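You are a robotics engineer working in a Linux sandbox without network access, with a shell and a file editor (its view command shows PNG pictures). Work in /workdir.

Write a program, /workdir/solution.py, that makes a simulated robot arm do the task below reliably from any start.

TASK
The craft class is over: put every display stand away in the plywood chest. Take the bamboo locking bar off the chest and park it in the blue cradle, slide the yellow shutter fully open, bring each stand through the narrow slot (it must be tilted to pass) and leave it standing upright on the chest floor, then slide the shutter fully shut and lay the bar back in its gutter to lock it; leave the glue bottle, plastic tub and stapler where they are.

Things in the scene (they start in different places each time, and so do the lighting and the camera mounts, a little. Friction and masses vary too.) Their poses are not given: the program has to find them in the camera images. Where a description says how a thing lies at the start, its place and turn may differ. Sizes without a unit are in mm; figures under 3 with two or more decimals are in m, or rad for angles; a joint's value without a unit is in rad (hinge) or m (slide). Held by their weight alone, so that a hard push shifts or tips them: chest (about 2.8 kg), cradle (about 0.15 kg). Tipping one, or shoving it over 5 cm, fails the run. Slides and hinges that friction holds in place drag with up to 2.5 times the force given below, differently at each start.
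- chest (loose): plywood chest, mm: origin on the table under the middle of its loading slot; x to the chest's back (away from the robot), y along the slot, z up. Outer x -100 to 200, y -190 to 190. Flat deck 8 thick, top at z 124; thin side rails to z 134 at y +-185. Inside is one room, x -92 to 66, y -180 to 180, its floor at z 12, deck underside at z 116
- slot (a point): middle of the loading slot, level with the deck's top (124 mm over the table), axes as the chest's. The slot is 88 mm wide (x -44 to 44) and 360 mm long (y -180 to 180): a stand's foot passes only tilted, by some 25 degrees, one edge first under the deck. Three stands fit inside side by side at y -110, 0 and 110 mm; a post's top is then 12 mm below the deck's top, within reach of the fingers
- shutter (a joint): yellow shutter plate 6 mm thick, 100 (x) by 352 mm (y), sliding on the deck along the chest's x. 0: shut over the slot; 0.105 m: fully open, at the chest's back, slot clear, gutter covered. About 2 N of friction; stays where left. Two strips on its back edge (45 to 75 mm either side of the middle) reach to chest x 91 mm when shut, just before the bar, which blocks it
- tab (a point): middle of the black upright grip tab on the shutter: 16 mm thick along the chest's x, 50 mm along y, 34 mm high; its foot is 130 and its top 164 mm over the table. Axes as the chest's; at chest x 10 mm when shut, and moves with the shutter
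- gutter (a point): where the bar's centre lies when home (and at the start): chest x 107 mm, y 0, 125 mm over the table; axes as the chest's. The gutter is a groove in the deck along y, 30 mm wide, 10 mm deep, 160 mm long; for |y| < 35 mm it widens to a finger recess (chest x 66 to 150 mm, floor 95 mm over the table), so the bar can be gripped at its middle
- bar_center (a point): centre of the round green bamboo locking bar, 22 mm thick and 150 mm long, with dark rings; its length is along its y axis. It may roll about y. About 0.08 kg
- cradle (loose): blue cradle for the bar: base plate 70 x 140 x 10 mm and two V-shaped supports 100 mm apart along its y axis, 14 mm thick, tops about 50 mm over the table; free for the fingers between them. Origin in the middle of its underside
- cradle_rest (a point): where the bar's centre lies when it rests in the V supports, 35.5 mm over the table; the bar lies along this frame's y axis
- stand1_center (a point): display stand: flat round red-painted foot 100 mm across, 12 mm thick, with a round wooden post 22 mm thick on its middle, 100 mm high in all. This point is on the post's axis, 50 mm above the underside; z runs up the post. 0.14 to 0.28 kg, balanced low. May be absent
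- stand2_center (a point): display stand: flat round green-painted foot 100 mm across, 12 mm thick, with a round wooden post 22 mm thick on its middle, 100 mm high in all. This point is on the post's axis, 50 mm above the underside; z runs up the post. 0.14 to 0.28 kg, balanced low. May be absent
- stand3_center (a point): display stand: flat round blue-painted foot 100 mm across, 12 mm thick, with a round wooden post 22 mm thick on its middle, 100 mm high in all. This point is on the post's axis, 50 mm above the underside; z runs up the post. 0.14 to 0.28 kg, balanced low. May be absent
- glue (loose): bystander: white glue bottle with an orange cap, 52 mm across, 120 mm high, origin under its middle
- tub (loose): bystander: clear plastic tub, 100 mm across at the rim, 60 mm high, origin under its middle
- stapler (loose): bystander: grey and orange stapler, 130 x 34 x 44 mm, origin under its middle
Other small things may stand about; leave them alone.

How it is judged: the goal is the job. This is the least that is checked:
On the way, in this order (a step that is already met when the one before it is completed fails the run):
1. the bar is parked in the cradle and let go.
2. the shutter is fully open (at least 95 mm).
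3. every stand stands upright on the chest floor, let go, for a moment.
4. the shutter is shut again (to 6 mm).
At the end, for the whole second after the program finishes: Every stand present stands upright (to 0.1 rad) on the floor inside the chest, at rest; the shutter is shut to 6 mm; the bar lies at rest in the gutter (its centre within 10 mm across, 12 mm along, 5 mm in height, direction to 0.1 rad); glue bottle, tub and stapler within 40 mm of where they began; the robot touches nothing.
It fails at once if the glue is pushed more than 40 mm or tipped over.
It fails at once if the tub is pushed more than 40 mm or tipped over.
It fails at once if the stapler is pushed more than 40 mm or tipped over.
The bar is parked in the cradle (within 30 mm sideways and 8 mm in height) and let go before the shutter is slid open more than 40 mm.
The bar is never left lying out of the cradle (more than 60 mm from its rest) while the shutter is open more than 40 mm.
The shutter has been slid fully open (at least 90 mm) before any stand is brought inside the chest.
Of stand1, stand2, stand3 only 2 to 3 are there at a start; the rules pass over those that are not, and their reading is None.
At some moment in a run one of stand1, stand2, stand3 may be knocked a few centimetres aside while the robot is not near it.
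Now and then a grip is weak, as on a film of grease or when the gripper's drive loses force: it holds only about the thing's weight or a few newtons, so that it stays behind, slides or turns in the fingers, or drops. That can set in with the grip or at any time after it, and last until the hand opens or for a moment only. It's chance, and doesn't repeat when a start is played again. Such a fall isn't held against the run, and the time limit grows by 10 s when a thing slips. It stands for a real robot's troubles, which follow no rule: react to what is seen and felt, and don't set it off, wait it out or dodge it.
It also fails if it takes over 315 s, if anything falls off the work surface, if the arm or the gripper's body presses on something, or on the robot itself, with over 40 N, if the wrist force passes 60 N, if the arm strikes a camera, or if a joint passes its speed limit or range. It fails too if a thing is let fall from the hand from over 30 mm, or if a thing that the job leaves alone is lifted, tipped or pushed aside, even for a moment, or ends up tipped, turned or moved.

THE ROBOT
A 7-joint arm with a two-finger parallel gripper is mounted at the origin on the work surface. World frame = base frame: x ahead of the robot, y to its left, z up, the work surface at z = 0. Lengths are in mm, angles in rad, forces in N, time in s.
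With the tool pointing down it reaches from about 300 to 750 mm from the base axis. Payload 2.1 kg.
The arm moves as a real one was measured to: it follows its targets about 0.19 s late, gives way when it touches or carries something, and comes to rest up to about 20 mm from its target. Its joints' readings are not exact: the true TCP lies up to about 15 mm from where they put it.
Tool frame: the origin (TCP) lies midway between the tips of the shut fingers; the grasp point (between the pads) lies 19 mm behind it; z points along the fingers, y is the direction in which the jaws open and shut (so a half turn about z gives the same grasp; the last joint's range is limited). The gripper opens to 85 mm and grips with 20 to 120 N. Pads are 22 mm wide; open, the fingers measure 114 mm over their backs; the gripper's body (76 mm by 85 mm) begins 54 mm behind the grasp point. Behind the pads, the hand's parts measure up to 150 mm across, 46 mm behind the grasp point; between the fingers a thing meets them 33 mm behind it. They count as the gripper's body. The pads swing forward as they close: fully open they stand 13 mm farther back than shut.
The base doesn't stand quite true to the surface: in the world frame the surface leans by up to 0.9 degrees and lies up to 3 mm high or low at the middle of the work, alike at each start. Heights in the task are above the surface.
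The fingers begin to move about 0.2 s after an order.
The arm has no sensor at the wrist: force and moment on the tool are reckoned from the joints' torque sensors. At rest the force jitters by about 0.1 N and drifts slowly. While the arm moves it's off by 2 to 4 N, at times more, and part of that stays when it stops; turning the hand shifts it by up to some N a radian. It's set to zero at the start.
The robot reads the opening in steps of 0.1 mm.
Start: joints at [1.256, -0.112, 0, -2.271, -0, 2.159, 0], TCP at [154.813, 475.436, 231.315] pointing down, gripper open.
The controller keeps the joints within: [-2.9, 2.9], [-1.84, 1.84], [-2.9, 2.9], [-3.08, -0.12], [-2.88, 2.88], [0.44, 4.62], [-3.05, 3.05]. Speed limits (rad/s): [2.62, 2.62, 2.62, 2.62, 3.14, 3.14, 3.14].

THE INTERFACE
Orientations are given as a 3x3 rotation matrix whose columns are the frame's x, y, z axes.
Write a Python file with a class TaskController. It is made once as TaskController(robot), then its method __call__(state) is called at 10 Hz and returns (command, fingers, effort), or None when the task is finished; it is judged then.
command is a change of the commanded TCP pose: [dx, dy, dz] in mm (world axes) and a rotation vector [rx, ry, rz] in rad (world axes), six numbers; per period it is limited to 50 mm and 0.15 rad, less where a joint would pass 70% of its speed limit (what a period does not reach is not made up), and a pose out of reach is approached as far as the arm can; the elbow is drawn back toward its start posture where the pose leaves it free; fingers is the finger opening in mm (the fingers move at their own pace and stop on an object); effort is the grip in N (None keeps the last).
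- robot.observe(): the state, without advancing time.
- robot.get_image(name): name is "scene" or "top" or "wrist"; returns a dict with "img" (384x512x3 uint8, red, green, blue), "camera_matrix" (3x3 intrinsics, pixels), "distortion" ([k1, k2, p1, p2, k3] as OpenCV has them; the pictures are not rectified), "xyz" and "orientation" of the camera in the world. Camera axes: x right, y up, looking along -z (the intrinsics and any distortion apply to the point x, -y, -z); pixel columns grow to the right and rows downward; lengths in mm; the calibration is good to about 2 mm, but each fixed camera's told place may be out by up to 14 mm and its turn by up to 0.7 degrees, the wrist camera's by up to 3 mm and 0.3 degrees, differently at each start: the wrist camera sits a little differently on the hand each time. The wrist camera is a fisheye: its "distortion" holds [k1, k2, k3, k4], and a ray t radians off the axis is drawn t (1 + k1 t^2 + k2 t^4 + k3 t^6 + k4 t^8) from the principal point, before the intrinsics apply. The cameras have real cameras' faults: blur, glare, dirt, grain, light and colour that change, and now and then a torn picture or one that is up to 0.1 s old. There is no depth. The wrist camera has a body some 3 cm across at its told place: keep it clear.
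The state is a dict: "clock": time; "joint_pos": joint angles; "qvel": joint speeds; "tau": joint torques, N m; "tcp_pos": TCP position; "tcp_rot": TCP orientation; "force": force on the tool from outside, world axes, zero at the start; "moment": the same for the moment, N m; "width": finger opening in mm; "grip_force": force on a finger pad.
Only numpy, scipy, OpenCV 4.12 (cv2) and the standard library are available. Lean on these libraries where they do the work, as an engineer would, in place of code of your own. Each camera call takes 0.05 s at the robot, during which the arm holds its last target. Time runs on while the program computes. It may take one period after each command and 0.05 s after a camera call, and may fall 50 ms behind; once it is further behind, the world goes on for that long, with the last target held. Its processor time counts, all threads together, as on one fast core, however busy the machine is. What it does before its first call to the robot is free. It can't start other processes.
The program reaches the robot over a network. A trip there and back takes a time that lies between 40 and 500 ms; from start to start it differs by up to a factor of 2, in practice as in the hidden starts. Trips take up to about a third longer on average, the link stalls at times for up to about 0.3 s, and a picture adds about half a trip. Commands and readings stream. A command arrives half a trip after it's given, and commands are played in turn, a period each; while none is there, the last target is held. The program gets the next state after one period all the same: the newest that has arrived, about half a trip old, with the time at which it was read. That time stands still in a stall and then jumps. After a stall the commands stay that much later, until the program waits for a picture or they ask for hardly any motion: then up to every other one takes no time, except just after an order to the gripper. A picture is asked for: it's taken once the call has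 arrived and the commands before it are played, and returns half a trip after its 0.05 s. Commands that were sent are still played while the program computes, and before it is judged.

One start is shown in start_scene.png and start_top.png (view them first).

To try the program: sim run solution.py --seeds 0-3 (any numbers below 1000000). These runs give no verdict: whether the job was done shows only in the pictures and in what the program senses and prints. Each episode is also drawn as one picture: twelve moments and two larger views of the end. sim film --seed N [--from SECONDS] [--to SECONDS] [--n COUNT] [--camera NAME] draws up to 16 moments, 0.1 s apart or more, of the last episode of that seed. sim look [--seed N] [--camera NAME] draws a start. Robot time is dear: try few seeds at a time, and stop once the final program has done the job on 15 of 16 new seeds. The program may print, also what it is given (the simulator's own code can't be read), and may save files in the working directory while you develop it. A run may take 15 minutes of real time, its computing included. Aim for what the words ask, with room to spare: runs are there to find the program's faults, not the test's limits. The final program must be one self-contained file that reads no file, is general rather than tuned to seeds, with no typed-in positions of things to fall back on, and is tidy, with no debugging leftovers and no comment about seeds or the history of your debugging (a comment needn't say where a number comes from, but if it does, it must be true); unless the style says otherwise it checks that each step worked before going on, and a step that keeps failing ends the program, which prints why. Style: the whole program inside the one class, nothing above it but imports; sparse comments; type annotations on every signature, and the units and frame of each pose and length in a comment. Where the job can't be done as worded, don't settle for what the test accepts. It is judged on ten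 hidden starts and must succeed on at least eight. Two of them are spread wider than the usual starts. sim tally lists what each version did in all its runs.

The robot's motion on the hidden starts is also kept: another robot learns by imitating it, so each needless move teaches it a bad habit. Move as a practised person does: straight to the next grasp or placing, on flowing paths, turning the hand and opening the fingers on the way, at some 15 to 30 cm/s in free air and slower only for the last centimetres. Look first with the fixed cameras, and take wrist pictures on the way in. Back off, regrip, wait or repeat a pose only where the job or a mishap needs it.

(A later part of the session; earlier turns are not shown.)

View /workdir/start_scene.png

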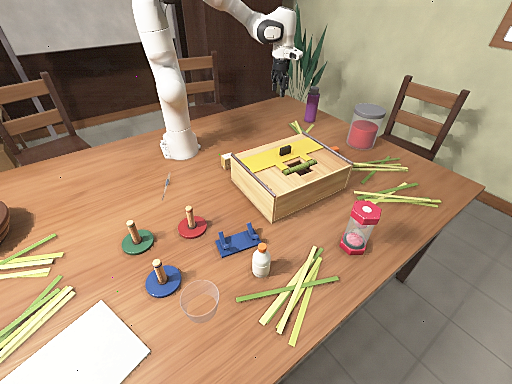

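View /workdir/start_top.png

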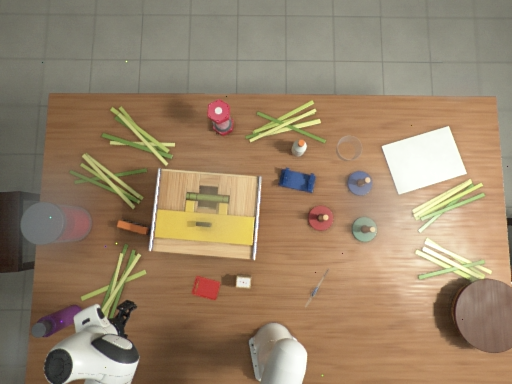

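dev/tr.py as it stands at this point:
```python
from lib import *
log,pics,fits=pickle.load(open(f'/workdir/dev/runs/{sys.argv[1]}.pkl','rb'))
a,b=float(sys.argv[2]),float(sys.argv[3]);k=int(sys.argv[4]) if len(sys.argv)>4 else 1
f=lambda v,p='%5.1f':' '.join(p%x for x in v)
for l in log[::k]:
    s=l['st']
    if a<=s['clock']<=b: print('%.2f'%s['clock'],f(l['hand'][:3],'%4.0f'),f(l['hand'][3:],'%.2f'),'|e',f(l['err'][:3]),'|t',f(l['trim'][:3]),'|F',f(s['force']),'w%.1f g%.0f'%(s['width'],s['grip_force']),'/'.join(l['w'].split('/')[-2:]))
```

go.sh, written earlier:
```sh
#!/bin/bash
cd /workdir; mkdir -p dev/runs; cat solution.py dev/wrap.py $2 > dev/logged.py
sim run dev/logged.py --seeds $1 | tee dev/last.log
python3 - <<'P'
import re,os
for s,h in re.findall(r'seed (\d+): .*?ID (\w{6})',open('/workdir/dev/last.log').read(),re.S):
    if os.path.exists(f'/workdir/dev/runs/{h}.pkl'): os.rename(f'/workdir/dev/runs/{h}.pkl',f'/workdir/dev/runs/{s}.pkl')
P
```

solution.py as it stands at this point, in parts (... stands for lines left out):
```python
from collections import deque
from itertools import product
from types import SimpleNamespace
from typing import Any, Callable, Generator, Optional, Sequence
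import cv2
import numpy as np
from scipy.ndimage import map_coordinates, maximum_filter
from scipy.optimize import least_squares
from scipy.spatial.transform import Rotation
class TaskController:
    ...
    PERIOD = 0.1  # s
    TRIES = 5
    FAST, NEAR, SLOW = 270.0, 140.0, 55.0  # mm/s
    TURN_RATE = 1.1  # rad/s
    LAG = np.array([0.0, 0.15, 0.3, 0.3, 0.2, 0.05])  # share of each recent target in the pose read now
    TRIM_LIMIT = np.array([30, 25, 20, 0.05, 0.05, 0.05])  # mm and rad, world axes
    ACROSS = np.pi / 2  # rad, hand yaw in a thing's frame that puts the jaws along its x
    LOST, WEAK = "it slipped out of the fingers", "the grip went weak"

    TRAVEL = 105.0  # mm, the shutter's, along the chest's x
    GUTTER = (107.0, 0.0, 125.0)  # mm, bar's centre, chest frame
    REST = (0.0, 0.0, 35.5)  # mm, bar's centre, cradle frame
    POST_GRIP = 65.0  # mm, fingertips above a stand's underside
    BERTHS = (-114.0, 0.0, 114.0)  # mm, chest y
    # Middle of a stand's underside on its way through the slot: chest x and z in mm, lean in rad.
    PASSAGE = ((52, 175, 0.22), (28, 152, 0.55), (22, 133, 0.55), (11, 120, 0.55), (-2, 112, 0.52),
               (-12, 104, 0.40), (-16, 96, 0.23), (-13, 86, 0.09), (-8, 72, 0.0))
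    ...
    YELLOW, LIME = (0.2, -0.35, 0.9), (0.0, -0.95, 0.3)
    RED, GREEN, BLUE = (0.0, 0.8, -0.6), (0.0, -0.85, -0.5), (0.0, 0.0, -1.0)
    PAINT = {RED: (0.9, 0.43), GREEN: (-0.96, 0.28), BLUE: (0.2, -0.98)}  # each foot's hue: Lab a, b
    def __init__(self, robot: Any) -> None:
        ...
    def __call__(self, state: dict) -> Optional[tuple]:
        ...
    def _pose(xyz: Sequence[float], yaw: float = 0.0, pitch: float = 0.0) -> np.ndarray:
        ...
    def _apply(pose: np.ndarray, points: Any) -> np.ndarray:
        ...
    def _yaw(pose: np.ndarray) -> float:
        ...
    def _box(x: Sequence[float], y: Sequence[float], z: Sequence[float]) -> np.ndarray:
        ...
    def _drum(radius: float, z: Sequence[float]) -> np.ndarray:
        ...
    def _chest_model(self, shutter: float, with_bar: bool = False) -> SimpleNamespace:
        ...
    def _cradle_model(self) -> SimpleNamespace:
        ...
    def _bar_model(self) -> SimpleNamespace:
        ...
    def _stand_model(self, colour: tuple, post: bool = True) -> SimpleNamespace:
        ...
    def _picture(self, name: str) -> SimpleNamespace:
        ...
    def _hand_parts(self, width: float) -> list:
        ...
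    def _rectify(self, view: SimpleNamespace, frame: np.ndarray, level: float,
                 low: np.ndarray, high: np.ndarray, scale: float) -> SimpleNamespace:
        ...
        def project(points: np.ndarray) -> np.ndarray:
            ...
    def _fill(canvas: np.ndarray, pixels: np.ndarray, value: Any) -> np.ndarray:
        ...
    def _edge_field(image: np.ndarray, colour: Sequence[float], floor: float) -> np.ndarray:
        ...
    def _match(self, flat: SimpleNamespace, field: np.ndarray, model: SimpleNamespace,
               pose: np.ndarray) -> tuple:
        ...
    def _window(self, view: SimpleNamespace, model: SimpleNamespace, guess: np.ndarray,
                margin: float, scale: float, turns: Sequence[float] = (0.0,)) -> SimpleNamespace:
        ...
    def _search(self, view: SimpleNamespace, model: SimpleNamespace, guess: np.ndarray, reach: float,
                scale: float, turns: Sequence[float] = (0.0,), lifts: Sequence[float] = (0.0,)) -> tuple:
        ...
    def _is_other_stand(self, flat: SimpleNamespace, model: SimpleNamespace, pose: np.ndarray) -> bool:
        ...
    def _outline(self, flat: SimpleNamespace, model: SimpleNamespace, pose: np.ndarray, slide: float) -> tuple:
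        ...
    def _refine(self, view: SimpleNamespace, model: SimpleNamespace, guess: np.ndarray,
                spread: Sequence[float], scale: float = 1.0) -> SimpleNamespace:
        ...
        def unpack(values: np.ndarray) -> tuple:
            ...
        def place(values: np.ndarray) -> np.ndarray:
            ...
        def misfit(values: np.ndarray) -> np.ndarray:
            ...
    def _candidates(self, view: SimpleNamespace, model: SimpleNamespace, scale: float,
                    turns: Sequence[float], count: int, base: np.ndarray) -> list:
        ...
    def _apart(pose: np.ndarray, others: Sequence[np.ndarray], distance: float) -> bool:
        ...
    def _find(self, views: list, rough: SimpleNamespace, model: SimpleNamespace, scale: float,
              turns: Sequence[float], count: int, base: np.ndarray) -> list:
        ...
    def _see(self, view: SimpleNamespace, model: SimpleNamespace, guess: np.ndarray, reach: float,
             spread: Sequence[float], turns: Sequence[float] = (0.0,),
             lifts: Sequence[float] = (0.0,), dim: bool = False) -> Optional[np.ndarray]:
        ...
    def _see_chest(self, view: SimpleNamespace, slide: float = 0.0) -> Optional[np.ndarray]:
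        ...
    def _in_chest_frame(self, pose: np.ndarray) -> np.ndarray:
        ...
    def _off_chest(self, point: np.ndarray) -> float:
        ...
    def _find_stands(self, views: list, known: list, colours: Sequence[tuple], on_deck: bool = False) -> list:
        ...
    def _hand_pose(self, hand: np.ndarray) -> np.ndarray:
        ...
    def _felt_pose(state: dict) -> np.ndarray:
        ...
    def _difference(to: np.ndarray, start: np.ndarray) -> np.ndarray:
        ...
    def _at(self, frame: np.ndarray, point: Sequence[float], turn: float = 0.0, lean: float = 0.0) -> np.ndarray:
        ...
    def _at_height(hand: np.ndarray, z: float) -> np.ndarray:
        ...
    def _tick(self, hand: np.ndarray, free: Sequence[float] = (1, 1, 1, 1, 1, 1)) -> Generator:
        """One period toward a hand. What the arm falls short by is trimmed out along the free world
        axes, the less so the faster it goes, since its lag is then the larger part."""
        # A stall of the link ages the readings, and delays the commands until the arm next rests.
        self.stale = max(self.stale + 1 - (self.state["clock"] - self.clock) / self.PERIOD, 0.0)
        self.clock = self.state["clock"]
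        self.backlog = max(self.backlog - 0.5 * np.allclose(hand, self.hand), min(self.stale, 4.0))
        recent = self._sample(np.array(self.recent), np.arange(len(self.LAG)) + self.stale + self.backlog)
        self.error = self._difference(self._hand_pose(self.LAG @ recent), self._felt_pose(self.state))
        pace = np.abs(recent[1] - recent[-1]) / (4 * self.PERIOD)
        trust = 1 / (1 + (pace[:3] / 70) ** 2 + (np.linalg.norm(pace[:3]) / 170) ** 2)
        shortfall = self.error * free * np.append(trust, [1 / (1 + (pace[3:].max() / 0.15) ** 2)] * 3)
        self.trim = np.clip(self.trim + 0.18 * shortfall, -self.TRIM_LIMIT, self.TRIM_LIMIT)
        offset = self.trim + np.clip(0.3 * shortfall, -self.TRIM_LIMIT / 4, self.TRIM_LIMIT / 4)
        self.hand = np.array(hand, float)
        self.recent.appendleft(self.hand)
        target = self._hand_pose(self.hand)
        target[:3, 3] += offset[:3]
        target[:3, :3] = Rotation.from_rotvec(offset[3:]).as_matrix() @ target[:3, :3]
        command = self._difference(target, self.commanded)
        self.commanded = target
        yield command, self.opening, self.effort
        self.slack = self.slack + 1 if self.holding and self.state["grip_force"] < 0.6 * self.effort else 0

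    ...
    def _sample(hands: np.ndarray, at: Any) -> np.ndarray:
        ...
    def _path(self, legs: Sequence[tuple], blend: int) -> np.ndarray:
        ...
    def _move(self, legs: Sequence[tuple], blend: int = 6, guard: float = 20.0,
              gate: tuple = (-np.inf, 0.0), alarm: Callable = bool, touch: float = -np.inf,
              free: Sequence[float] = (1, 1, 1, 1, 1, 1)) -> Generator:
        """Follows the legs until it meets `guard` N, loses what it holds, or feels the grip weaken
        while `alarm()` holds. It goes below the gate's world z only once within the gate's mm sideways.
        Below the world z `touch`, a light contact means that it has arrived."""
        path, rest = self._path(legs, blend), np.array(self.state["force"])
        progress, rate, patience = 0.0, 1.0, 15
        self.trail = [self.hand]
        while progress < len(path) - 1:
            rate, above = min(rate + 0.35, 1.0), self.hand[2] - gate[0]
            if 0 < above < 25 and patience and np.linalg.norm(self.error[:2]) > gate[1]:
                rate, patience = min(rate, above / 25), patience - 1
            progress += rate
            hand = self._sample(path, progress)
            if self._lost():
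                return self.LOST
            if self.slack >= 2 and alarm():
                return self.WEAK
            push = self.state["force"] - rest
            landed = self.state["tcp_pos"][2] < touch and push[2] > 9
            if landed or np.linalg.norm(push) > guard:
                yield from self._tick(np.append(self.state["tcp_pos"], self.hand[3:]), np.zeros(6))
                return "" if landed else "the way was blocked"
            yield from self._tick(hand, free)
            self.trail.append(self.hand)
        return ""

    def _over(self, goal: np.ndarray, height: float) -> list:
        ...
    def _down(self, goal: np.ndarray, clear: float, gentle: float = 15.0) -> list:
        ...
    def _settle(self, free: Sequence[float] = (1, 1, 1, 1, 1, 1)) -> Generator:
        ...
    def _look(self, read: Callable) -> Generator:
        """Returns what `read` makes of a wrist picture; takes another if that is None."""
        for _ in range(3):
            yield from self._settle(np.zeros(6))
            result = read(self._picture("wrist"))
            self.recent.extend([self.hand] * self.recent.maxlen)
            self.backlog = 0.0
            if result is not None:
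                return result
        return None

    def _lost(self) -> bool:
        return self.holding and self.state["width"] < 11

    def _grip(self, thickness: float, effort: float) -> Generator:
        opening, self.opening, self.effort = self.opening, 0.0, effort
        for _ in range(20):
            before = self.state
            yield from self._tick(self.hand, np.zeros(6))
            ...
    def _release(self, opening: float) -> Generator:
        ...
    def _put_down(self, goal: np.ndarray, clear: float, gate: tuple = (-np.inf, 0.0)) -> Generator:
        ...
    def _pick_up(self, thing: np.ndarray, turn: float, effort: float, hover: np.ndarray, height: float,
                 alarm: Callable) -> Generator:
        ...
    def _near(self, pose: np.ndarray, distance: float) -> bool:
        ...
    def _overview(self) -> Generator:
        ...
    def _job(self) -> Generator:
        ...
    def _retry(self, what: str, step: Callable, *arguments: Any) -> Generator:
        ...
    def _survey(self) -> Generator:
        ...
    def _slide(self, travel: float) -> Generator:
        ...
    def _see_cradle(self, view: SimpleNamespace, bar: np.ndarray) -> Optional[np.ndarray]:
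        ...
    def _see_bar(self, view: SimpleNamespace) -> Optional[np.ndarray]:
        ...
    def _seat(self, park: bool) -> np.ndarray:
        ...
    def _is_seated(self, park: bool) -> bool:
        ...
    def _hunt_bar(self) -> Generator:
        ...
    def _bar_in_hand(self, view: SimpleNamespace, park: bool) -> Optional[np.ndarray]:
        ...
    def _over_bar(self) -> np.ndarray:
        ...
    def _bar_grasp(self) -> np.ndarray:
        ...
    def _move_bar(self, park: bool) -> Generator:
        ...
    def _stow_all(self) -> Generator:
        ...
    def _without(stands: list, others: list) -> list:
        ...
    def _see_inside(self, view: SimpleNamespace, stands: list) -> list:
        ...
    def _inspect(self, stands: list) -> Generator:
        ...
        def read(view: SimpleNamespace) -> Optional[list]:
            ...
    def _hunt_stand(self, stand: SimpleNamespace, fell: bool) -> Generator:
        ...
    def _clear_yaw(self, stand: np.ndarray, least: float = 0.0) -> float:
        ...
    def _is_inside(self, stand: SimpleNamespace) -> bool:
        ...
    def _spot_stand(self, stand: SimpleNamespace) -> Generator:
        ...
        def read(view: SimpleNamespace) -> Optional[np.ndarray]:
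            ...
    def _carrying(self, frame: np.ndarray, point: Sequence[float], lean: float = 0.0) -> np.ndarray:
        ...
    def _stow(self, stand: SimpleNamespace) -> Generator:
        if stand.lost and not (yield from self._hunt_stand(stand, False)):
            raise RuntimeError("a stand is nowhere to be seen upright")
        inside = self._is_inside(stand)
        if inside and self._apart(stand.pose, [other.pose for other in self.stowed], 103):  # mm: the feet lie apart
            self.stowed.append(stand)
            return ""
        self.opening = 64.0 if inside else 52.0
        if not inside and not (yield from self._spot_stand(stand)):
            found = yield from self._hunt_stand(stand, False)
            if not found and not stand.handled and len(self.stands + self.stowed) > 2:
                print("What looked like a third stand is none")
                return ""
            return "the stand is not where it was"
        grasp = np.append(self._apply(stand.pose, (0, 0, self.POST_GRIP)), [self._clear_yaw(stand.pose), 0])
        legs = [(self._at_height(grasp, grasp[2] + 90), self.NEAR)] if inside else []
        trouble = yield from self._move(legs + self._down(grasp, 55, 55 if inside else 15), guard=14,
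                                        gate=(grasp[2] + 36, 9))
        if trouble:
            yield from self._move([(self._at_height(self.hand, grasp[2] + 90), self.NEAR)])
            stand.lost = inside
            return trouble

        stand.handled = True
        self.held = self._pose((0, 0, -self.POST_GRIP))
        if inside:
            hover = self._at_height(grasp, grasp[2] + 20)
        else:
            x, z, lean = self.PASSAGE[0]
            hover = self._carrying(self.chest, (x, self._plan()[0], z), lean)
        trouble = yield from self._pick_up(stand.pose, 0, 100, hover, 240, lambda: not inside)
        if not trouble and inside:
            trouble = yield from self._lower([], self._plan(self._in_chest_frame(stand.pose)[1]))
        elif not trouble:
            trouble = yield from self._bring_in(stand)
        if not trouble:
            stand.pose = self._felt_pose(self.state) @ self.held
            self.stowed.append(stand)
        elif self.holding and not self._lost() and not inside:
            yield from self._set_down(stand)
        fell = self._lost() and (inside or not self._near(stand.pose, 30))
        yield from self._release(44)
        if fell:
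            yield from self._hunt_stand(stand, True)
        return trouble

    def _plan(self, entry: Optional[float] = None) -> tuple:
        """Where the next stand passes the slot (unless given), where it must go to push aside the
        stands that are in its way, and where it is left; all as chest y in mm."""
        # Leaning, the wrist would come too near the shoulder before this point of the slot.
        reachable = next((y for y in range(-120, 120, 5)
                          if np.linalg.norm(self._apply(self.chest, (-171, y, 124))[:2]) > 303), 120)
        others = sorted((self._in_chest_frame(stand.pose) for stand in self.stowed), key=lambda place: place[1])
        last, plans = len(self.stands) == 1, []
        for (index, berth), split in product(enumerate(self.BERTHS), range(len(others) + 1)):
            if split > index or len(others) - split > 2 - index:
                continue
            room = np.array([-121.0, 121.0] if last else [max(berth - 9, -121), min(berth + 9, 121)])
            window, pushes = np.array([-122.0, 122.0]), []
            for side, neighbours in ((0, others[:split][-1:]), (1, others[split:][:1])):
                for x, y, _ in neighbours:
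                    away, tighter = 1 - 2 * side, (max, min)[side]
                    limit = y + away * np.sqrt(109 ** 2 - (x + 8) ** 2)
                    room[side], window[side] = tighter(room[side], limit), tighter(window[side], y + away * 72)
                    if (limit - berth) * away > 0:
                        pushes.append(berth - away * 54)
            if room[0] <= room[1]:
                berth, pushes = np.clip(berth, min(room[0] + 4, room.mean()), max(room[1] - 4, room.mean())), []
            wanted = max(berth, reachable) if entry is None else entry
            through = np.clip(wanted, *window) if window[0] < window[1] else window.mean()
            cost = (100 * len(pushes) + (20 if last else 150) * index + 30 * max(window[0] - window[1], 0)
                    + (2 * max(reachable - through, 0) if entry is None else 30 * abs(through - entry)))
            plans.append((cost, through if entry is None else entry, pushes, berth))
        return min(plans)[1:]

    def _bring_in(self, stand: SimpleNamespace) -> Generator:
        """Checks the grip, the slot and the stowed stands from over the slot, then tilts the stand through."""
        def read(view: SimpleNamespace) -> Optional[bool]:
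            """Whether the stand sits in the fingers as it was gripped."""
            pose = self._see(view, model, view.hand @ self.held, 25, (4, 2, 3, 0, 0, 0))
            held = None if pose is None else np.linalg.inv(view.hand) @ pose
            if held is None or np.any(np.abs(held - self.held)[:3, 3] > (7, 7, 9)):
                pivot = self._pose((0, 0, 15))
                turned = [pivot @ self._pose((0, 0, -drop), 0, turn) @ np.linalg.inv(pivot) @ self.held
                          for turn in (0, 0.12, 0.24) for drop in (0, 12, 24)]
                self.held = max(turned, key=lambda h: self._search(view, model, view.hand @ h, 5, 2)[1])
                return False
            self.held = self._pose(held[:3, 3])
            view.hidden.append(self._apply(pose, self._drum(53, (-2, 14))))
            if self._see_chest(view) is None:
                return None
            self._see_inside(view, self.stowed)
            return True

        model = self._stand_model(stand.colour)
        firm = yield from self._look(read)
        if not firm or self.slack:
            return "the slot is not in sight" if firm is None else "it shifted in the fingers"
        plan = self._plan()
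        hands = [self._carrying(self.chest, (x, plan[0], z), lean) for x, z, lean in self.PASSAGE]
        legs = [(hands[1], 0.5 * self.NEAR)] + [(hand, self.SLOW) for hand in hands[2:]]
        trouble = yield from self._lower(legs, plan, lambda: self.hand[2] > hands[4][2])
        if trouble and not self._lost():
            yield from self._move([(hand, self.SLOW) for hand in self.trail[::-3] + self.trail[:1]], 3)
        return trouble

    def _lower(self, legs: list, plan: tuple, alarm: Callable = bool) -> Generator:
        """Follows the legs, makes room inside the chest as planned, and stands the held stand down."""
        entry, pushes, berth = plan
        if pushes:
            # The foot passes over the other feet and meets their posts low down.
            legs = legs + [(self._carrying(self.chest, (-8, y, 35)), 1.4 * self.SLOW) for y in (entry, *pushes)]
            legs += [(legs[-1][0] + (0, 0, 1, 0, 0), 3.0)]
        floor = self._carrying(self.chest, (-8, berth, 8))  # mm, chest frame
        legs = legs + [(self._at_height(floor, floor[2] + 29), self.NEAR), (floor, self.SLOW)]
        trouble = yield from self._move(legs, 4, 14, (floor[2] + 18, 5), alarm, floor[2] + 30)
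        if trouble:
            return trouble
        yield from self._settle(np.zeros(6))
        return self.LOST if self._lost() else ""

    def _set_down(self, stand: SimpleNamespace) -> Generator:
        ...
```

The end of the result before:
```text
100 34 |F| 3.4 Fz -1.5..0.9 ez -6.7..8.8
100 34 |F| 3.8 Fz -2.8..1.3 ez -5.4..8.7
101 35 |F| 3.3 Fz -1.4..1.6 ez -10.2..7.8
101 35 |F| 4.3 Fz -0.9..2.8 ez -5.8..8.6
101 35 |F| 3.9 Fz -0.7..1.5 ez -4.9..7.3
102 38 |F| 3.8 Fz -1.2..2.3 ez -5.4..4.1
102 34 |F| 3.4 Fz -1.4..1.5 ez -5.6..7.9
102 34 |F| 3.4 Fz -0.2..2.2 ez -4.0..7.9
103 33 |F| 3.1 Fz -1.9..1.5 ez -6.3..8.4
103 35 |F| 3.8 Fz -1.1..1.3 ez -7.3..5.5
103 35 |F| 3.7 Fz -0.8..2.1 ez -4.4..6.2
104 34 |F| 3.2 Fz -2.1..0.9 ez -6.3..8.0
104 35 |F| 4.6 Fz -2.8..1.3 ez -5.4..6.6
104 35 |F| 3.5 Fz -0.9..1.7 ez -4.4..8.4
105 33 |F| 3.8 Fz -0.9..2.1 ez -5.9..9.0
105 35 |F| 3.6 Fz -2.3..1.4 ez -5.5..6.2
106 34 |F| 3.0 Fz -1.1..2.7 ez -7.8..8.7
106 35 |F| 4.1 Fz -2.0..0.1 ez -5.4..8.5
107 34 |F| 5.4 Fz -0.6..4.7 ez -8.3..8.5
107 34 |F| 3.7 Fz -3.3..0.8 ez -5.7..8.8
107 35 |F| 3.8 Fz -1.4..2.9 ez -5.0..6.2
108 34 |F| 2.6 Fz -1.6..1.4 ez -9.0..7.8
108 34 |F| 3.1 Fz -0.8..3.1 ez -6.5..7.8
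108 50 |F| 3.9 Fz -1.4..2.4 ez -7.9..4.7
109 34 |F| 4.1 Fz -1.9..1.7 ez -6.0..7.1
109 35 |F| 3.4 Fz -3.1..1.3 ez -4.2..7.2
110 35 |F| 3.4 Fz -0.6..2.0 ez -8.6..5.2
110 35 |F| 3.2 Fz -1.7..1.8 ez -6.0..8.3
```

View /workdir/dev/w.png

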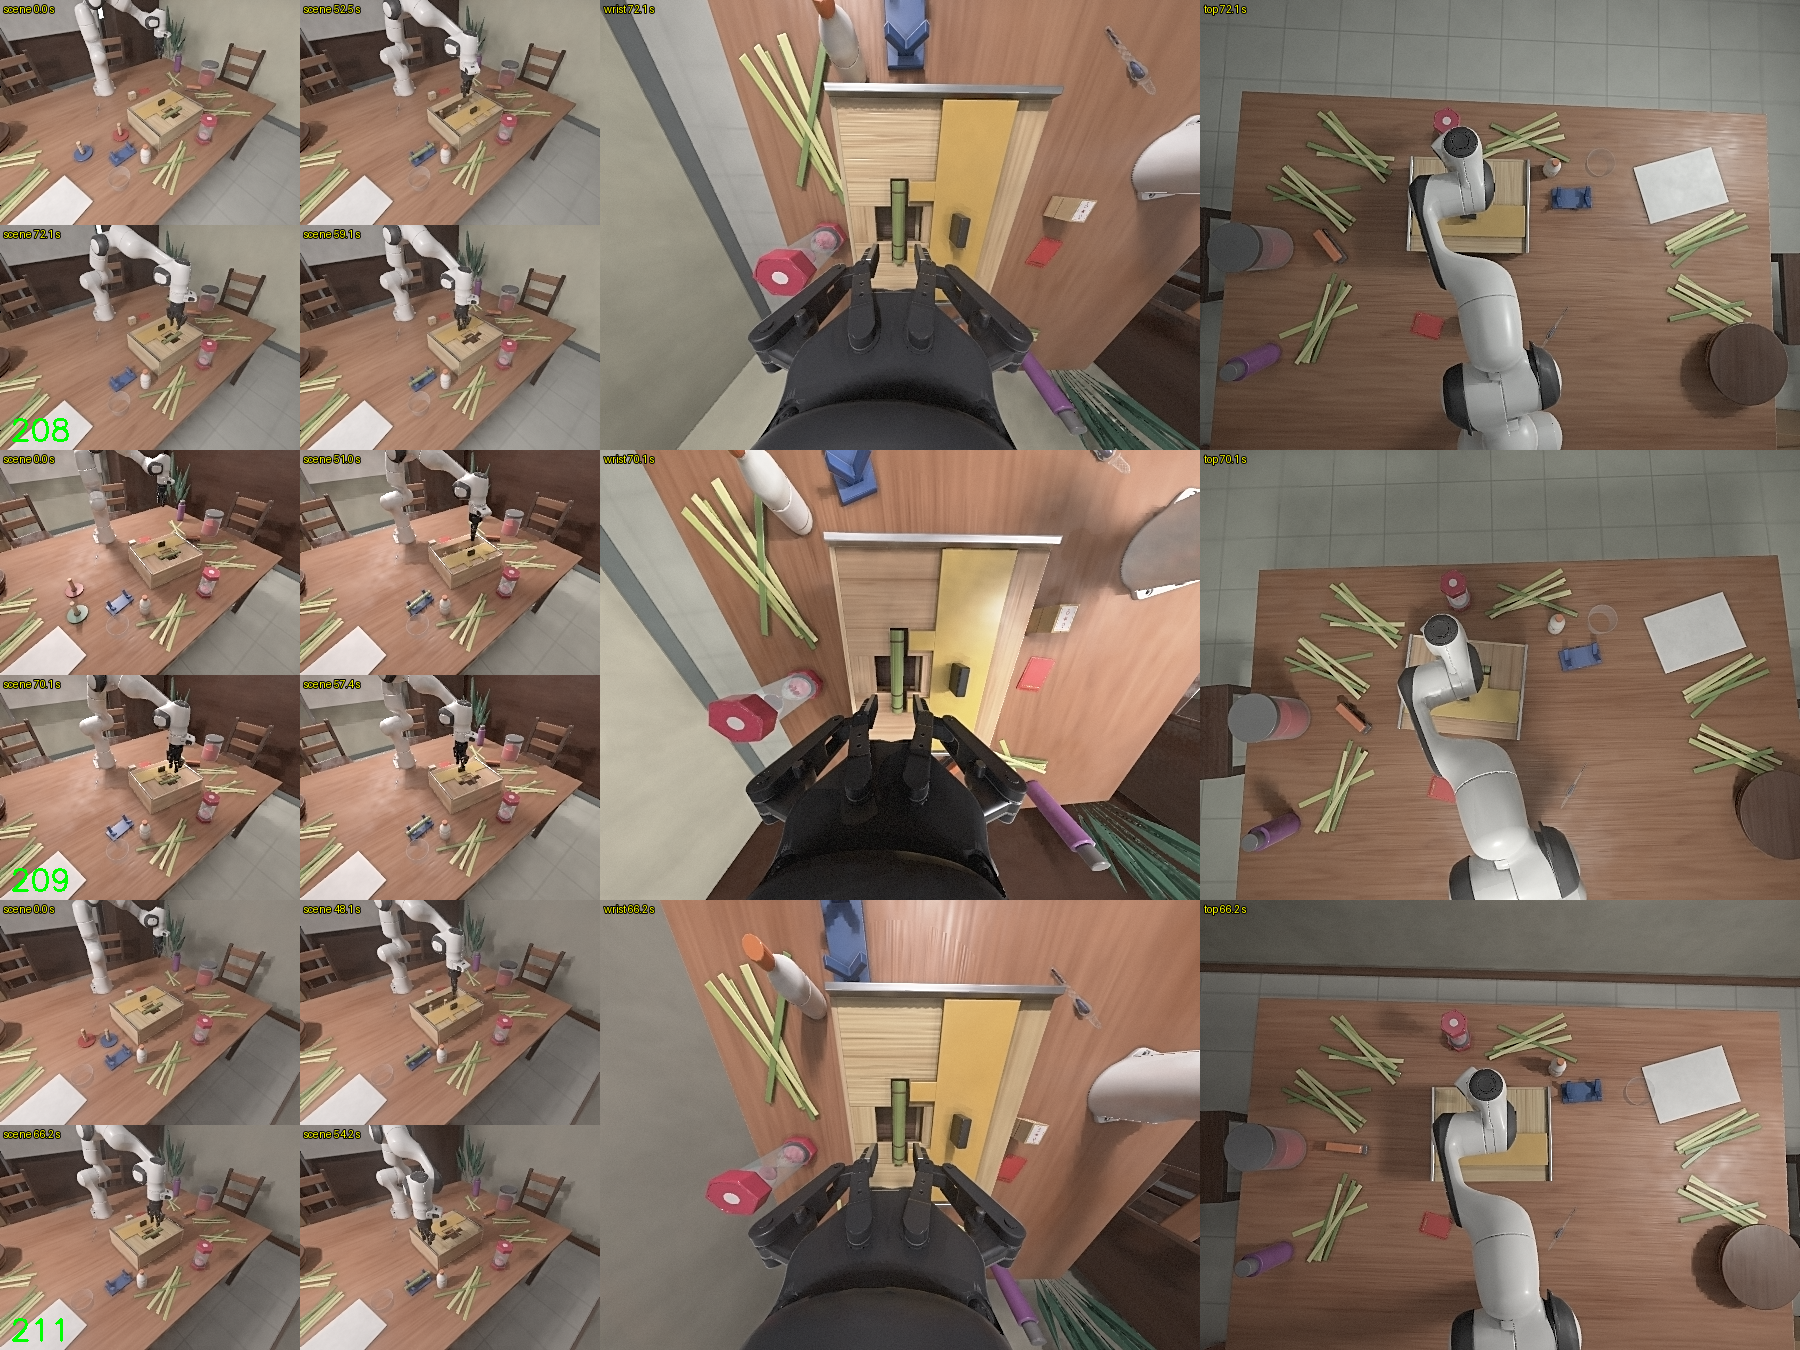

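```bash
cd /workdir; cp solution.py dev/old/v200.py; python3 - <<'E'
s=open('solution.py').read()
R=[
('''        command = self._difference(target, self.commanded)
        self.commanded = target
''','''        command = self._difference(target, self.commanded)
        command /= max(1.0, np.linalg.norm(command[:3]) / 45, np.linalg.norm(command[3:]) / 0.14)  # mm, rad a period
        self.commanded[:3, 3] += command[:3]
        self.commanded[:3, :3] = Rotation.from_rotvec(command[3:]).as_matrix() @ self.commanded[:3, :3]
'''),
('''        Below the world z `touch`, a light contact means that it has arrived."""''',
 '''        Over its end and below the world z `touch`, a light contact means that it has arrived."""'''),
('''        self.trail = [self.hand]
''','''        self.trail, trims = [self.hand], [self.trim]
'''),
('''            landed = self.state["tcp_pos"][2] < touch and push[2] > 9
            if landed or np.linalg.norm(push) > guard:
                yield from self._tick(np.append(self.state["tcp_pos"], self.hand[3:]), np.zeros(6))
                return "" if landed else "the way was blocked"
            yield from self._tick(hand, free)
            self.trail.append(self.hand)
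        return ""
''','''            landing = self.state["tcp_pos"][2] < touch and np.linalg.norm((self.hand - path[-1])[:2]) < 10
            if landing and push[2] > 9:
                yield from self._tick(np.append(self.state["tcp_pos"], self.hand[3:]), np.zeros(6))
                return ""
            if np.linalg.norm(push) > guard + 5 * landing:
                # Eases off to the place and the trim it had before the contact.
                back = np.argmin(np.linalg.norm(np.array(self.trail)[:, :3] - self.state["tcp_pos"], axis=1))
                self.trail, self.trim = self.trail[:back + 1], trims[back]
                for _ in range(6):
                    yield from self._tick(self.trail[-1], np.zeros(6))
                return self.BLOCKED
            yield from self._tick(hand, free)
            self.trail.append(self.hand)
            trims.append(self.trim)
        return ""
'''),
('''    LOST, WEAK = "it slipped out of the fingers", "the grip went weak"
''','''    LOST, WEAK, BLOCKED = "it slipped out of the fingers", "the grip went weak", "the way was blocked"
'''),
('''        firm = yield from self._look(read)
        if not firm or self.slack:
            return "the slot is not in sight" if firm is None else "it shifted in the fingers"
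        plan = self._plan()
        hands = [self._carrying(self.chest, (x, plan[0], z), lean) for x, z, lean in self.PASSAGE]
        legs = [(hands[1], 0.5 * self.NEAR)] + [(hand, self.SLOW) for hand in hands[2:]]
        trouble = yield from self._lower(legs, plan, lambda: self.hand[2] > hands[4][2])
        if trouble and not self._lost():
            yield from self._move([(hand, self.SLOW) for hand in self.trail[::-3] + self.trail[:1]], 3)
        return trouble
''','''        for _ in range(3):
            firm = yield from self._look(read)
            if not firm or self.slack:
                return "the slot is not in sight" if firm is None else "it shifted in the fingers"
            plan = self._plan()
            hands = [self._carrying(self.chest, (x, plan[0], z), lean) for x, z, lean in self.PASSAGE]
            legs = [(hands[1], 0.5 * self.NEAR)] + [(hand, self.SLOW) for hand in hands[2:]]
            trouble = yield from self._lower(legs, plan, lambda: self.hand[2] > hands[4][2])
            if trouble and not self._lost():
                way_back = [(hand, self.SLOW) for hand in self.trail[::-3] + self.trail[:1]]
                if (yield from self._move(way_back, 3)) == self.BLOCKED:
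                    raise RuntimeError("a stand is stuck in the slot")
            if trouble != self.BLOCKED or self._lost():
                break
            print(f"{self.state['clock']:.1f} s: {trouble}, looking into the chest again")
        return trouble
'''),
('self._move(legs, 4, 14, (floor[2] + 18, 5)','self._move(legs, 4, 10, (floor[2] + 18, 5)'),
('(20 if last else 150) * index','(-20 if last else 150) * index'),
]
for a,b in R:
    assert s.count(a)==1,(s.count(a),a); s=s.replace(a,b)
open('solution.py','w').write(s)
E
cat > dev/inj3.py <<'E'

_Logged = TaskController
class TaskController(_Logged):
    """dev only: aims the foot at a stowed post, once per stand"""
    def _lower(s, legs, plan, *a):
        print('plan', plan, [s._in_chest_frame(t.pose).round() for t in s.stowed])
        return (yield from super()._lower(legs, plan, *a))
    def _plan(s, entry=None):
        p=super()._plan(entry)
        if not hasattr(s,'_done'): s._done=set()
        n=len(s.stowed)
        if n and n not in s._done and entry is None and _sys._getframe(1).f_code.co_name=='_bring_in':
            s._done.add(n); d=[[38,52],[55,25],[45,58],[30,48]][int(s._id,16)%4][n-1]
            y=s._in_chest_frame(s.stowed[-1].pose)[1]+d
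            print('INJECT',d,'%.1f'%s.state['clock']); return y,[],p[2]
        return p
E
dev/go.sh 201,206,108 dev/inj3.py
```

```text
seed 201: ran (104.46 s, 4.43 s of it while the program computed)
  peaks (forces smoothed over 0.04 s; joint_speed as a share of its limit): {'wrist_N': 19.63, 'joint_speed': 0.66}
  printed:
    plan (np.float64(-114.0), [], np.float64(-114.0)) []
    40.4 s: the grip went weak, gripping anew
    INJECT 45 46.7
    plan (np.float64(-69.84841568788735), [], np.float64(0.0)) [array([  -5., -115.,    9.])]
    53.3 s: the way was blocked, looking into the chest again
    plan (np.float64(0.0), [], np.float64(0.0)) [array([  13., -114.,    8.])]
    64.7 s: the grip went weak, gripping anew
    INJECT 58 71.4
    plan (np.float64(61.158772552488784), [], np.float64(116.13338448590034)) [array([  13., -118.,    8.]), array([-6.,  3., 10.])]
    77.7 s: the way was blocked, looking into the chest again
    plan (np.float64(114.0), [], np.float64(114.0)) [array([  11., -115.,    8.]), array([ 5., -7.,  9.])]
    ID 740e72
seed 206: ran (92.99 s, 3.96 s of it while the program computed)
  peaks (forces smoothed over 0.04 s; joint_speed as a share of its limit): {'wrist_N': 18.54, 'joint_speed': 0.64}
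  printed:
    plan (np.float64(-114.0), [], np.float64(-114.0)) []
    INJECT 45 40.0
    plan (np.float64(-71.30488282453885), [], np.float64(0.0)) [array([  -4., -116.,    9.])]
    46.7 s: the way was blocked, looking into the chest again
    plan (np.float64(0.0), [], np.float64(0.0)) [array([  14., -115.,    8.])]
    INJECT 58 61.1
    plan (np.float64(59.433229037212016), [], np.float64(114.34843952182311)) [array([  13., -115.,    9.]), array([-4.,  1.,  8.])]
    67.5 s: the way was blocked, looking into the chest again
    plan (np.float64(114.0), [], np.float64(114.0)) [array([  13., -117.,    9.]), array([11., -3.,  7.])]
    ID a0283a
seed 108: ran (101.44 s, 3.54 s of it while the program computed)
  peaks (forces smoothed over 0.04 s; joint_speed as a share of its limit): {'wrist_N': 22.76, 'joint_speed': 0.64}
  printed:
    26.0 s: the grip went weak, gripping anew
    plan (np.float64(-114.0), [], np.float64(-114.0)) []
    INJECT 45 44.1
    plan (np.float64(-69.6044492907945), [], np.float64(0.0)) [array([  -4., -115.,    9.])]
    51.0 s: the way was blocked, looking into the chest again
    plan (np.float64(0.0), [], np.float64(0.0)) [array([  16., -116.,    7.])]
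    INJECT 58 66.2
    plan (np.float64(93.71138467021743), [], 114.0) [array([  16., -118.,    7.]), array([ 3., 36.,  9.])]
    73.5 s, trying to get every stand into the chest: one rests on another's foot
    plan (np.float64(115.05335348240231), [60.0], 114.0) [array([  15., -116.,    8.]), array([ 3., 36., 10.])]
    ID ac3f6e
seed 108 drawn, picture: /workdir/pics/film_79_108.png
seed 201 drawn, picture: /workdir/pics/film_79_201.png
seed 206 drawn, picture: /workdir/pics/film_79_206.png
3 run
```

```bash
cd /workdir; (cd dev; python3 tr.py 206 41.5 47.5 2 | cut -c1-170); sed -i 's/d=\[\[38,52\].*\]\[n-1\]/d=[15,30][n-1]/' dev/inj3.py; dev/go.sh 202 dev/inj3.py; sim run solution.py --seeds 210
```

```text
41.62  524   60  211 -0.07 0.54 |e   1.0  -1.8   1.2 |t  -2.9  -3.1  12.9 |F   0.0   0.8  -2.3 w20.0 g97 lower/move
41.82  520   59  202 -0.07 0.55 |e   1.7   0.6   1.0 |t  -2.5  -3.2  13.2 |F   1.0   0.4  -0.4 w20.0 g97 lower/move
42.02  516   59  192 -0.07 0.55 |e   3.5   3.9   1.0 |t  -1.7  -2.3  13.5 |F   1.2   0.4  -1.9 w20.0 g97 lower/move
42.22  509   59  183 -0.07 0.55 |e   5.6   2.5  -0.3 |t  -0.1  -1.3  13.5 |F   1.6  -0.3  -0.4 w20.0 g97 lower/move
42.42  501   60  176 -0.07 0.53 |e   5.9   0.5  -3.7 |t   1.6  -1.0  12.9 |F   1.9   0.8  -1.8 w20.0 g97 lower/move
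42.62  496   60  171 -0.07 0.47 |e   5.1   0.8  -4.4 |t   3.1  -0.8  11.7 |F   1.6   1.3  -1.8 w20.0 g97 lower/move
42.82  495   60  167 -0.07 0.37 |e   2.9   1.6  -4.7 |t   4.1  -0.3  10.6 |F  -1.0   0.9   1.3 w20.0 g98 lower/move
43.02  499   60  164 -0.07 0.27 |e   3.1   2.2  -6.3 |t   4.9   0.4   8.7 |F   2.2   0.2   2.0 w20.0 g98 lower/move
43.22  506   59  160 -0.07 0.17 |e   5.9   1.9  -7.8 |t   6.8   1.2   6.3 |F   0.7   0.6   3.7 w20.0 g98 lower/move
43.42  514   59  153 -0.07 0.09 |e   4.9   2.5 -12.4 |t   8.5   1.9   2.6 |F  -2.5   0.7   6.5 w20.0 g99 lower/move
43.62  501   60  176 -0.07 0.53 |e   3.1   2.7 -17.7 |t   1.6  -1.0  12.9 |F  -7.7  -0.1  15.4 w20.0 g101 lower/move
43.82  501   60  176 -0.07 0.53 |e  -8.6   2.5 -12.9 |t   1.6  -1.0  12.9 |F  -3.7   0.1   7.8 w20.0 g98 lower/move
44.02  501   60  176 -0.07 0.53 |e -15.5   1.4   0.3 |t   1.6  -1.0  12.9 |F   0.0   1.2   0.2 w20.0 g97 lower/move
44.22  505   59  180 -0.07 0.54 |e  -1.4   0.7   5.5 |t  -0.2  -0.9  14.5 |F   2.3   0.6  -2.3 w20.0 g97 bring_in/move
44.42  513   59  188 -0.07 0.55 |e   1.9  -0.1   1.9 |t   0.4  -0.8  15.7 |F   1.4   2.0  -1.6 w20.0 g97 bring_in/move
44.62  518   59  197 -0.07 0.55 |e   4.4  -0.0  -0.4 |t   1.5  -0.8  15.6 |F   1.0   2.1  -1.6 w20.0 g97 bring_in/move
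44.82  523   61  207 -0.07 0.54 |e   5.3  -0.5  -0.0 |t   3.0  -0.9  15.6 |F   1.2   2.6  -0.1 w20.0 g97 bring_in/move
45.02  528   65  215 -0.07 0.51 |e   2.7   0.7   0.6 |t   3.9  -0.8  15.7 |F   1.2   1.4  -1.0 w20.0 g97 bring_in/move
45.22  534   73  219 -0.07 0.48 |e   0.8   1.7   0.7 |t   4.3  -0.3  15.9 |F   1.4   1.6  -1.4 w20.0 g97 bring_in/move
45.42  541   81  223 -0.07 0.43 |e   0.9   1.1  -1.0 |t   4.5   0.0  15.8 |F   1.1   1.9  -1.3 w20.0 g97 bring_in/move
45.62  547   90  226 -0.07 0.39 |e   3.6   0.9  -4.9 |t   5.2   0.3  14.6 |F   0.7   2.4  -0.6 w20.0 g97 bring_in/move
45.82  553   98  230 -0.07 0.35 |e   5.2   1.3  -6.7 |t   6.6   0.5  12.6 |F  -0.0   1.2  -0.6 w20.0 g97 bring_in/move
46.02  560  106  233 -0.07 0.31 |e   4.4   1.8  -4.7 |t   7.9   1.0  11.0 |F   1.3   1.0  -0.7 w20.0 g97 bring_in/move
46.22  566  114  237 -0.07 0.27 |e   2.6   1.8  -1.9 |t   8.8   1.4  10.2 |F   1.5   0.8  -2.1 w20.0 g97 bring_in/move
46.42  572  122  240 -0.07 0.23 |e   1.0   1.5  -0.7 |t   9.1   1.8   9.9 |F   1.2   0.5  -2.4 w20.0 g97 bring_in/move
46.62  573  124  241 -0.07 0.22 |e   0.1   1.1  -0.9 |t   9.2   2.1   9.7 |F   1.7   1.2  -2.6 w20.0 g97 bring_in/move
46.82  573  124  241 -0.07 0.22 |e  -2.0   0.2  -1.3 |t   9.2   2.1   9.7 |F   0.9   1.6  -3.5 w20.0 g97 look/settle
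47.35  569  124  238 -0.07 0.25 |e  -4.6   0.6   0.7 |t   7.9   2.3   9.7 |F   1.5   1.6  -1.9 w20.0 g97 lower/move
seed 202: ran (94.3 s, 4.54 s of it while the program computed)
  peaks (forces smoothed over 0.04 s; joint_speed as a share of its limit): {'wrist_N': 17.93, 'joint_speed': 0.41}
  printed:
    plan (np.float64(0.0), [], np.float64(-114.0)) []
    INJECT 15 40.0
    plan (np.float64(-37.380737298156774), [], 0.0) [array([-21., -52.,  10.])]
    44.6 s: the way was blocked, looking into the chest again
    plan (np.float64(19.731492274417292), [-54.0], 0.0) [array([-21., -52.,  10.])]
    INJECT 30 61.7
    plan (np.float64(28.437120922484638), [], np.float64(114.0)) [array([ -33., -108.,    8.]), array([-8., -2.,  9.])]
    68.9 s: the way was blocked, looking into the chest again
    plan (np.float64(114.78378489622074), [], np.float64(114.78378489622074)) [array([ -33., -105.,    9.]), array([17.,  5.,  8.])]
    ID abc47b
seed 202 drawn, picture: /workdir/pics/film_80_202.png
1 run
seed 210: ran (91.03 s, 3.83 s of it while the program computed)
  peaks (forces smoothed over 0.04 s; joint_speed as a share of its limit): {'wrist_N': 10.63, 'joint_speed': 0.41}
  printed:
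    60.6 s, trying to get every stand into the chest: one rests on another's foot
seed 210 drawn, picture: /workdir/pics/film_81_210.png
1 run
```

```bash
cd /workdir; python3 - <<'E'
s=open('solution.py').read()
a='''        elif self.holding and not self._lost() and not inside:
            yield from self._set_down(stand)
'''
b='''        elif inside:
            stand.lost = True
        elif self.holding and not self._lost():
            yield from self._set_down(stand)
'''
assert s.count(a)==1
open('solution.py','w').write(s.replace(a,b))
E
awk 'length>120{print FNR": "length}' solution.py; md5sum solution.py; sim film --seed 210 --from 60.5 --to 91 --n 9 --camera wrist;  sim film --seed 210 --from 72 --to 73.5 --n 4 --camera wrist; sim run solution.py --seeds 300-303
```

```text
8dc11453be88fb99422d4289d357acbe  solution.py
picture: /workdir/pics/part_11_210.png
picture: /workdir/pics/part_12_210.png
seed 300: ran (83.87 s, 3.97 s of it while the program computed)
  peaks (forces smoothed over 0.04 s; joint_speed as a share of its limit): {'wrist_N': 7.94, 'joint_speed': 0.42}
seed 301: ran (72.08 s, 4.22 s of it while the program computed)
  peaks (forces smoothed over 0.04 s; joint_speed as a share of its limit): {'wrist_N': 9.95, 'joint_speed': 0.41}
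  printed:
    38.5 s: the grip went weak, gripping anew
seed 302: ran (80.09 s, 4.04 s of it while the program computed)
  peaks (forces smoothed over 0.04 s; joint_speed as a share of its limit): {'wrist_N': 10.89, 'joint_speed': 0.41}
seed 303: ran (72.45 s, 3.78 s of it while the program computed)
  peaks (forces smoothed over 0.04 s; joint_speed as a share of its limit): {'wrist_N': 7.85, 'joint_speed': 0.4}
seed 300 drawn, picture: /workdir/pics/film_85_300.png
seed 301 drawn, picture: /workdir/pics/film_85_301.png
seed 302 drawn, picture: /workdir/pics/film_85_302.png
seed 303 drawn, picture: /workdir/pics/film_85_303.png
4 run
```

View /workdir/pics/part_11_210.png

View /workdir/pics/part_12_210.png

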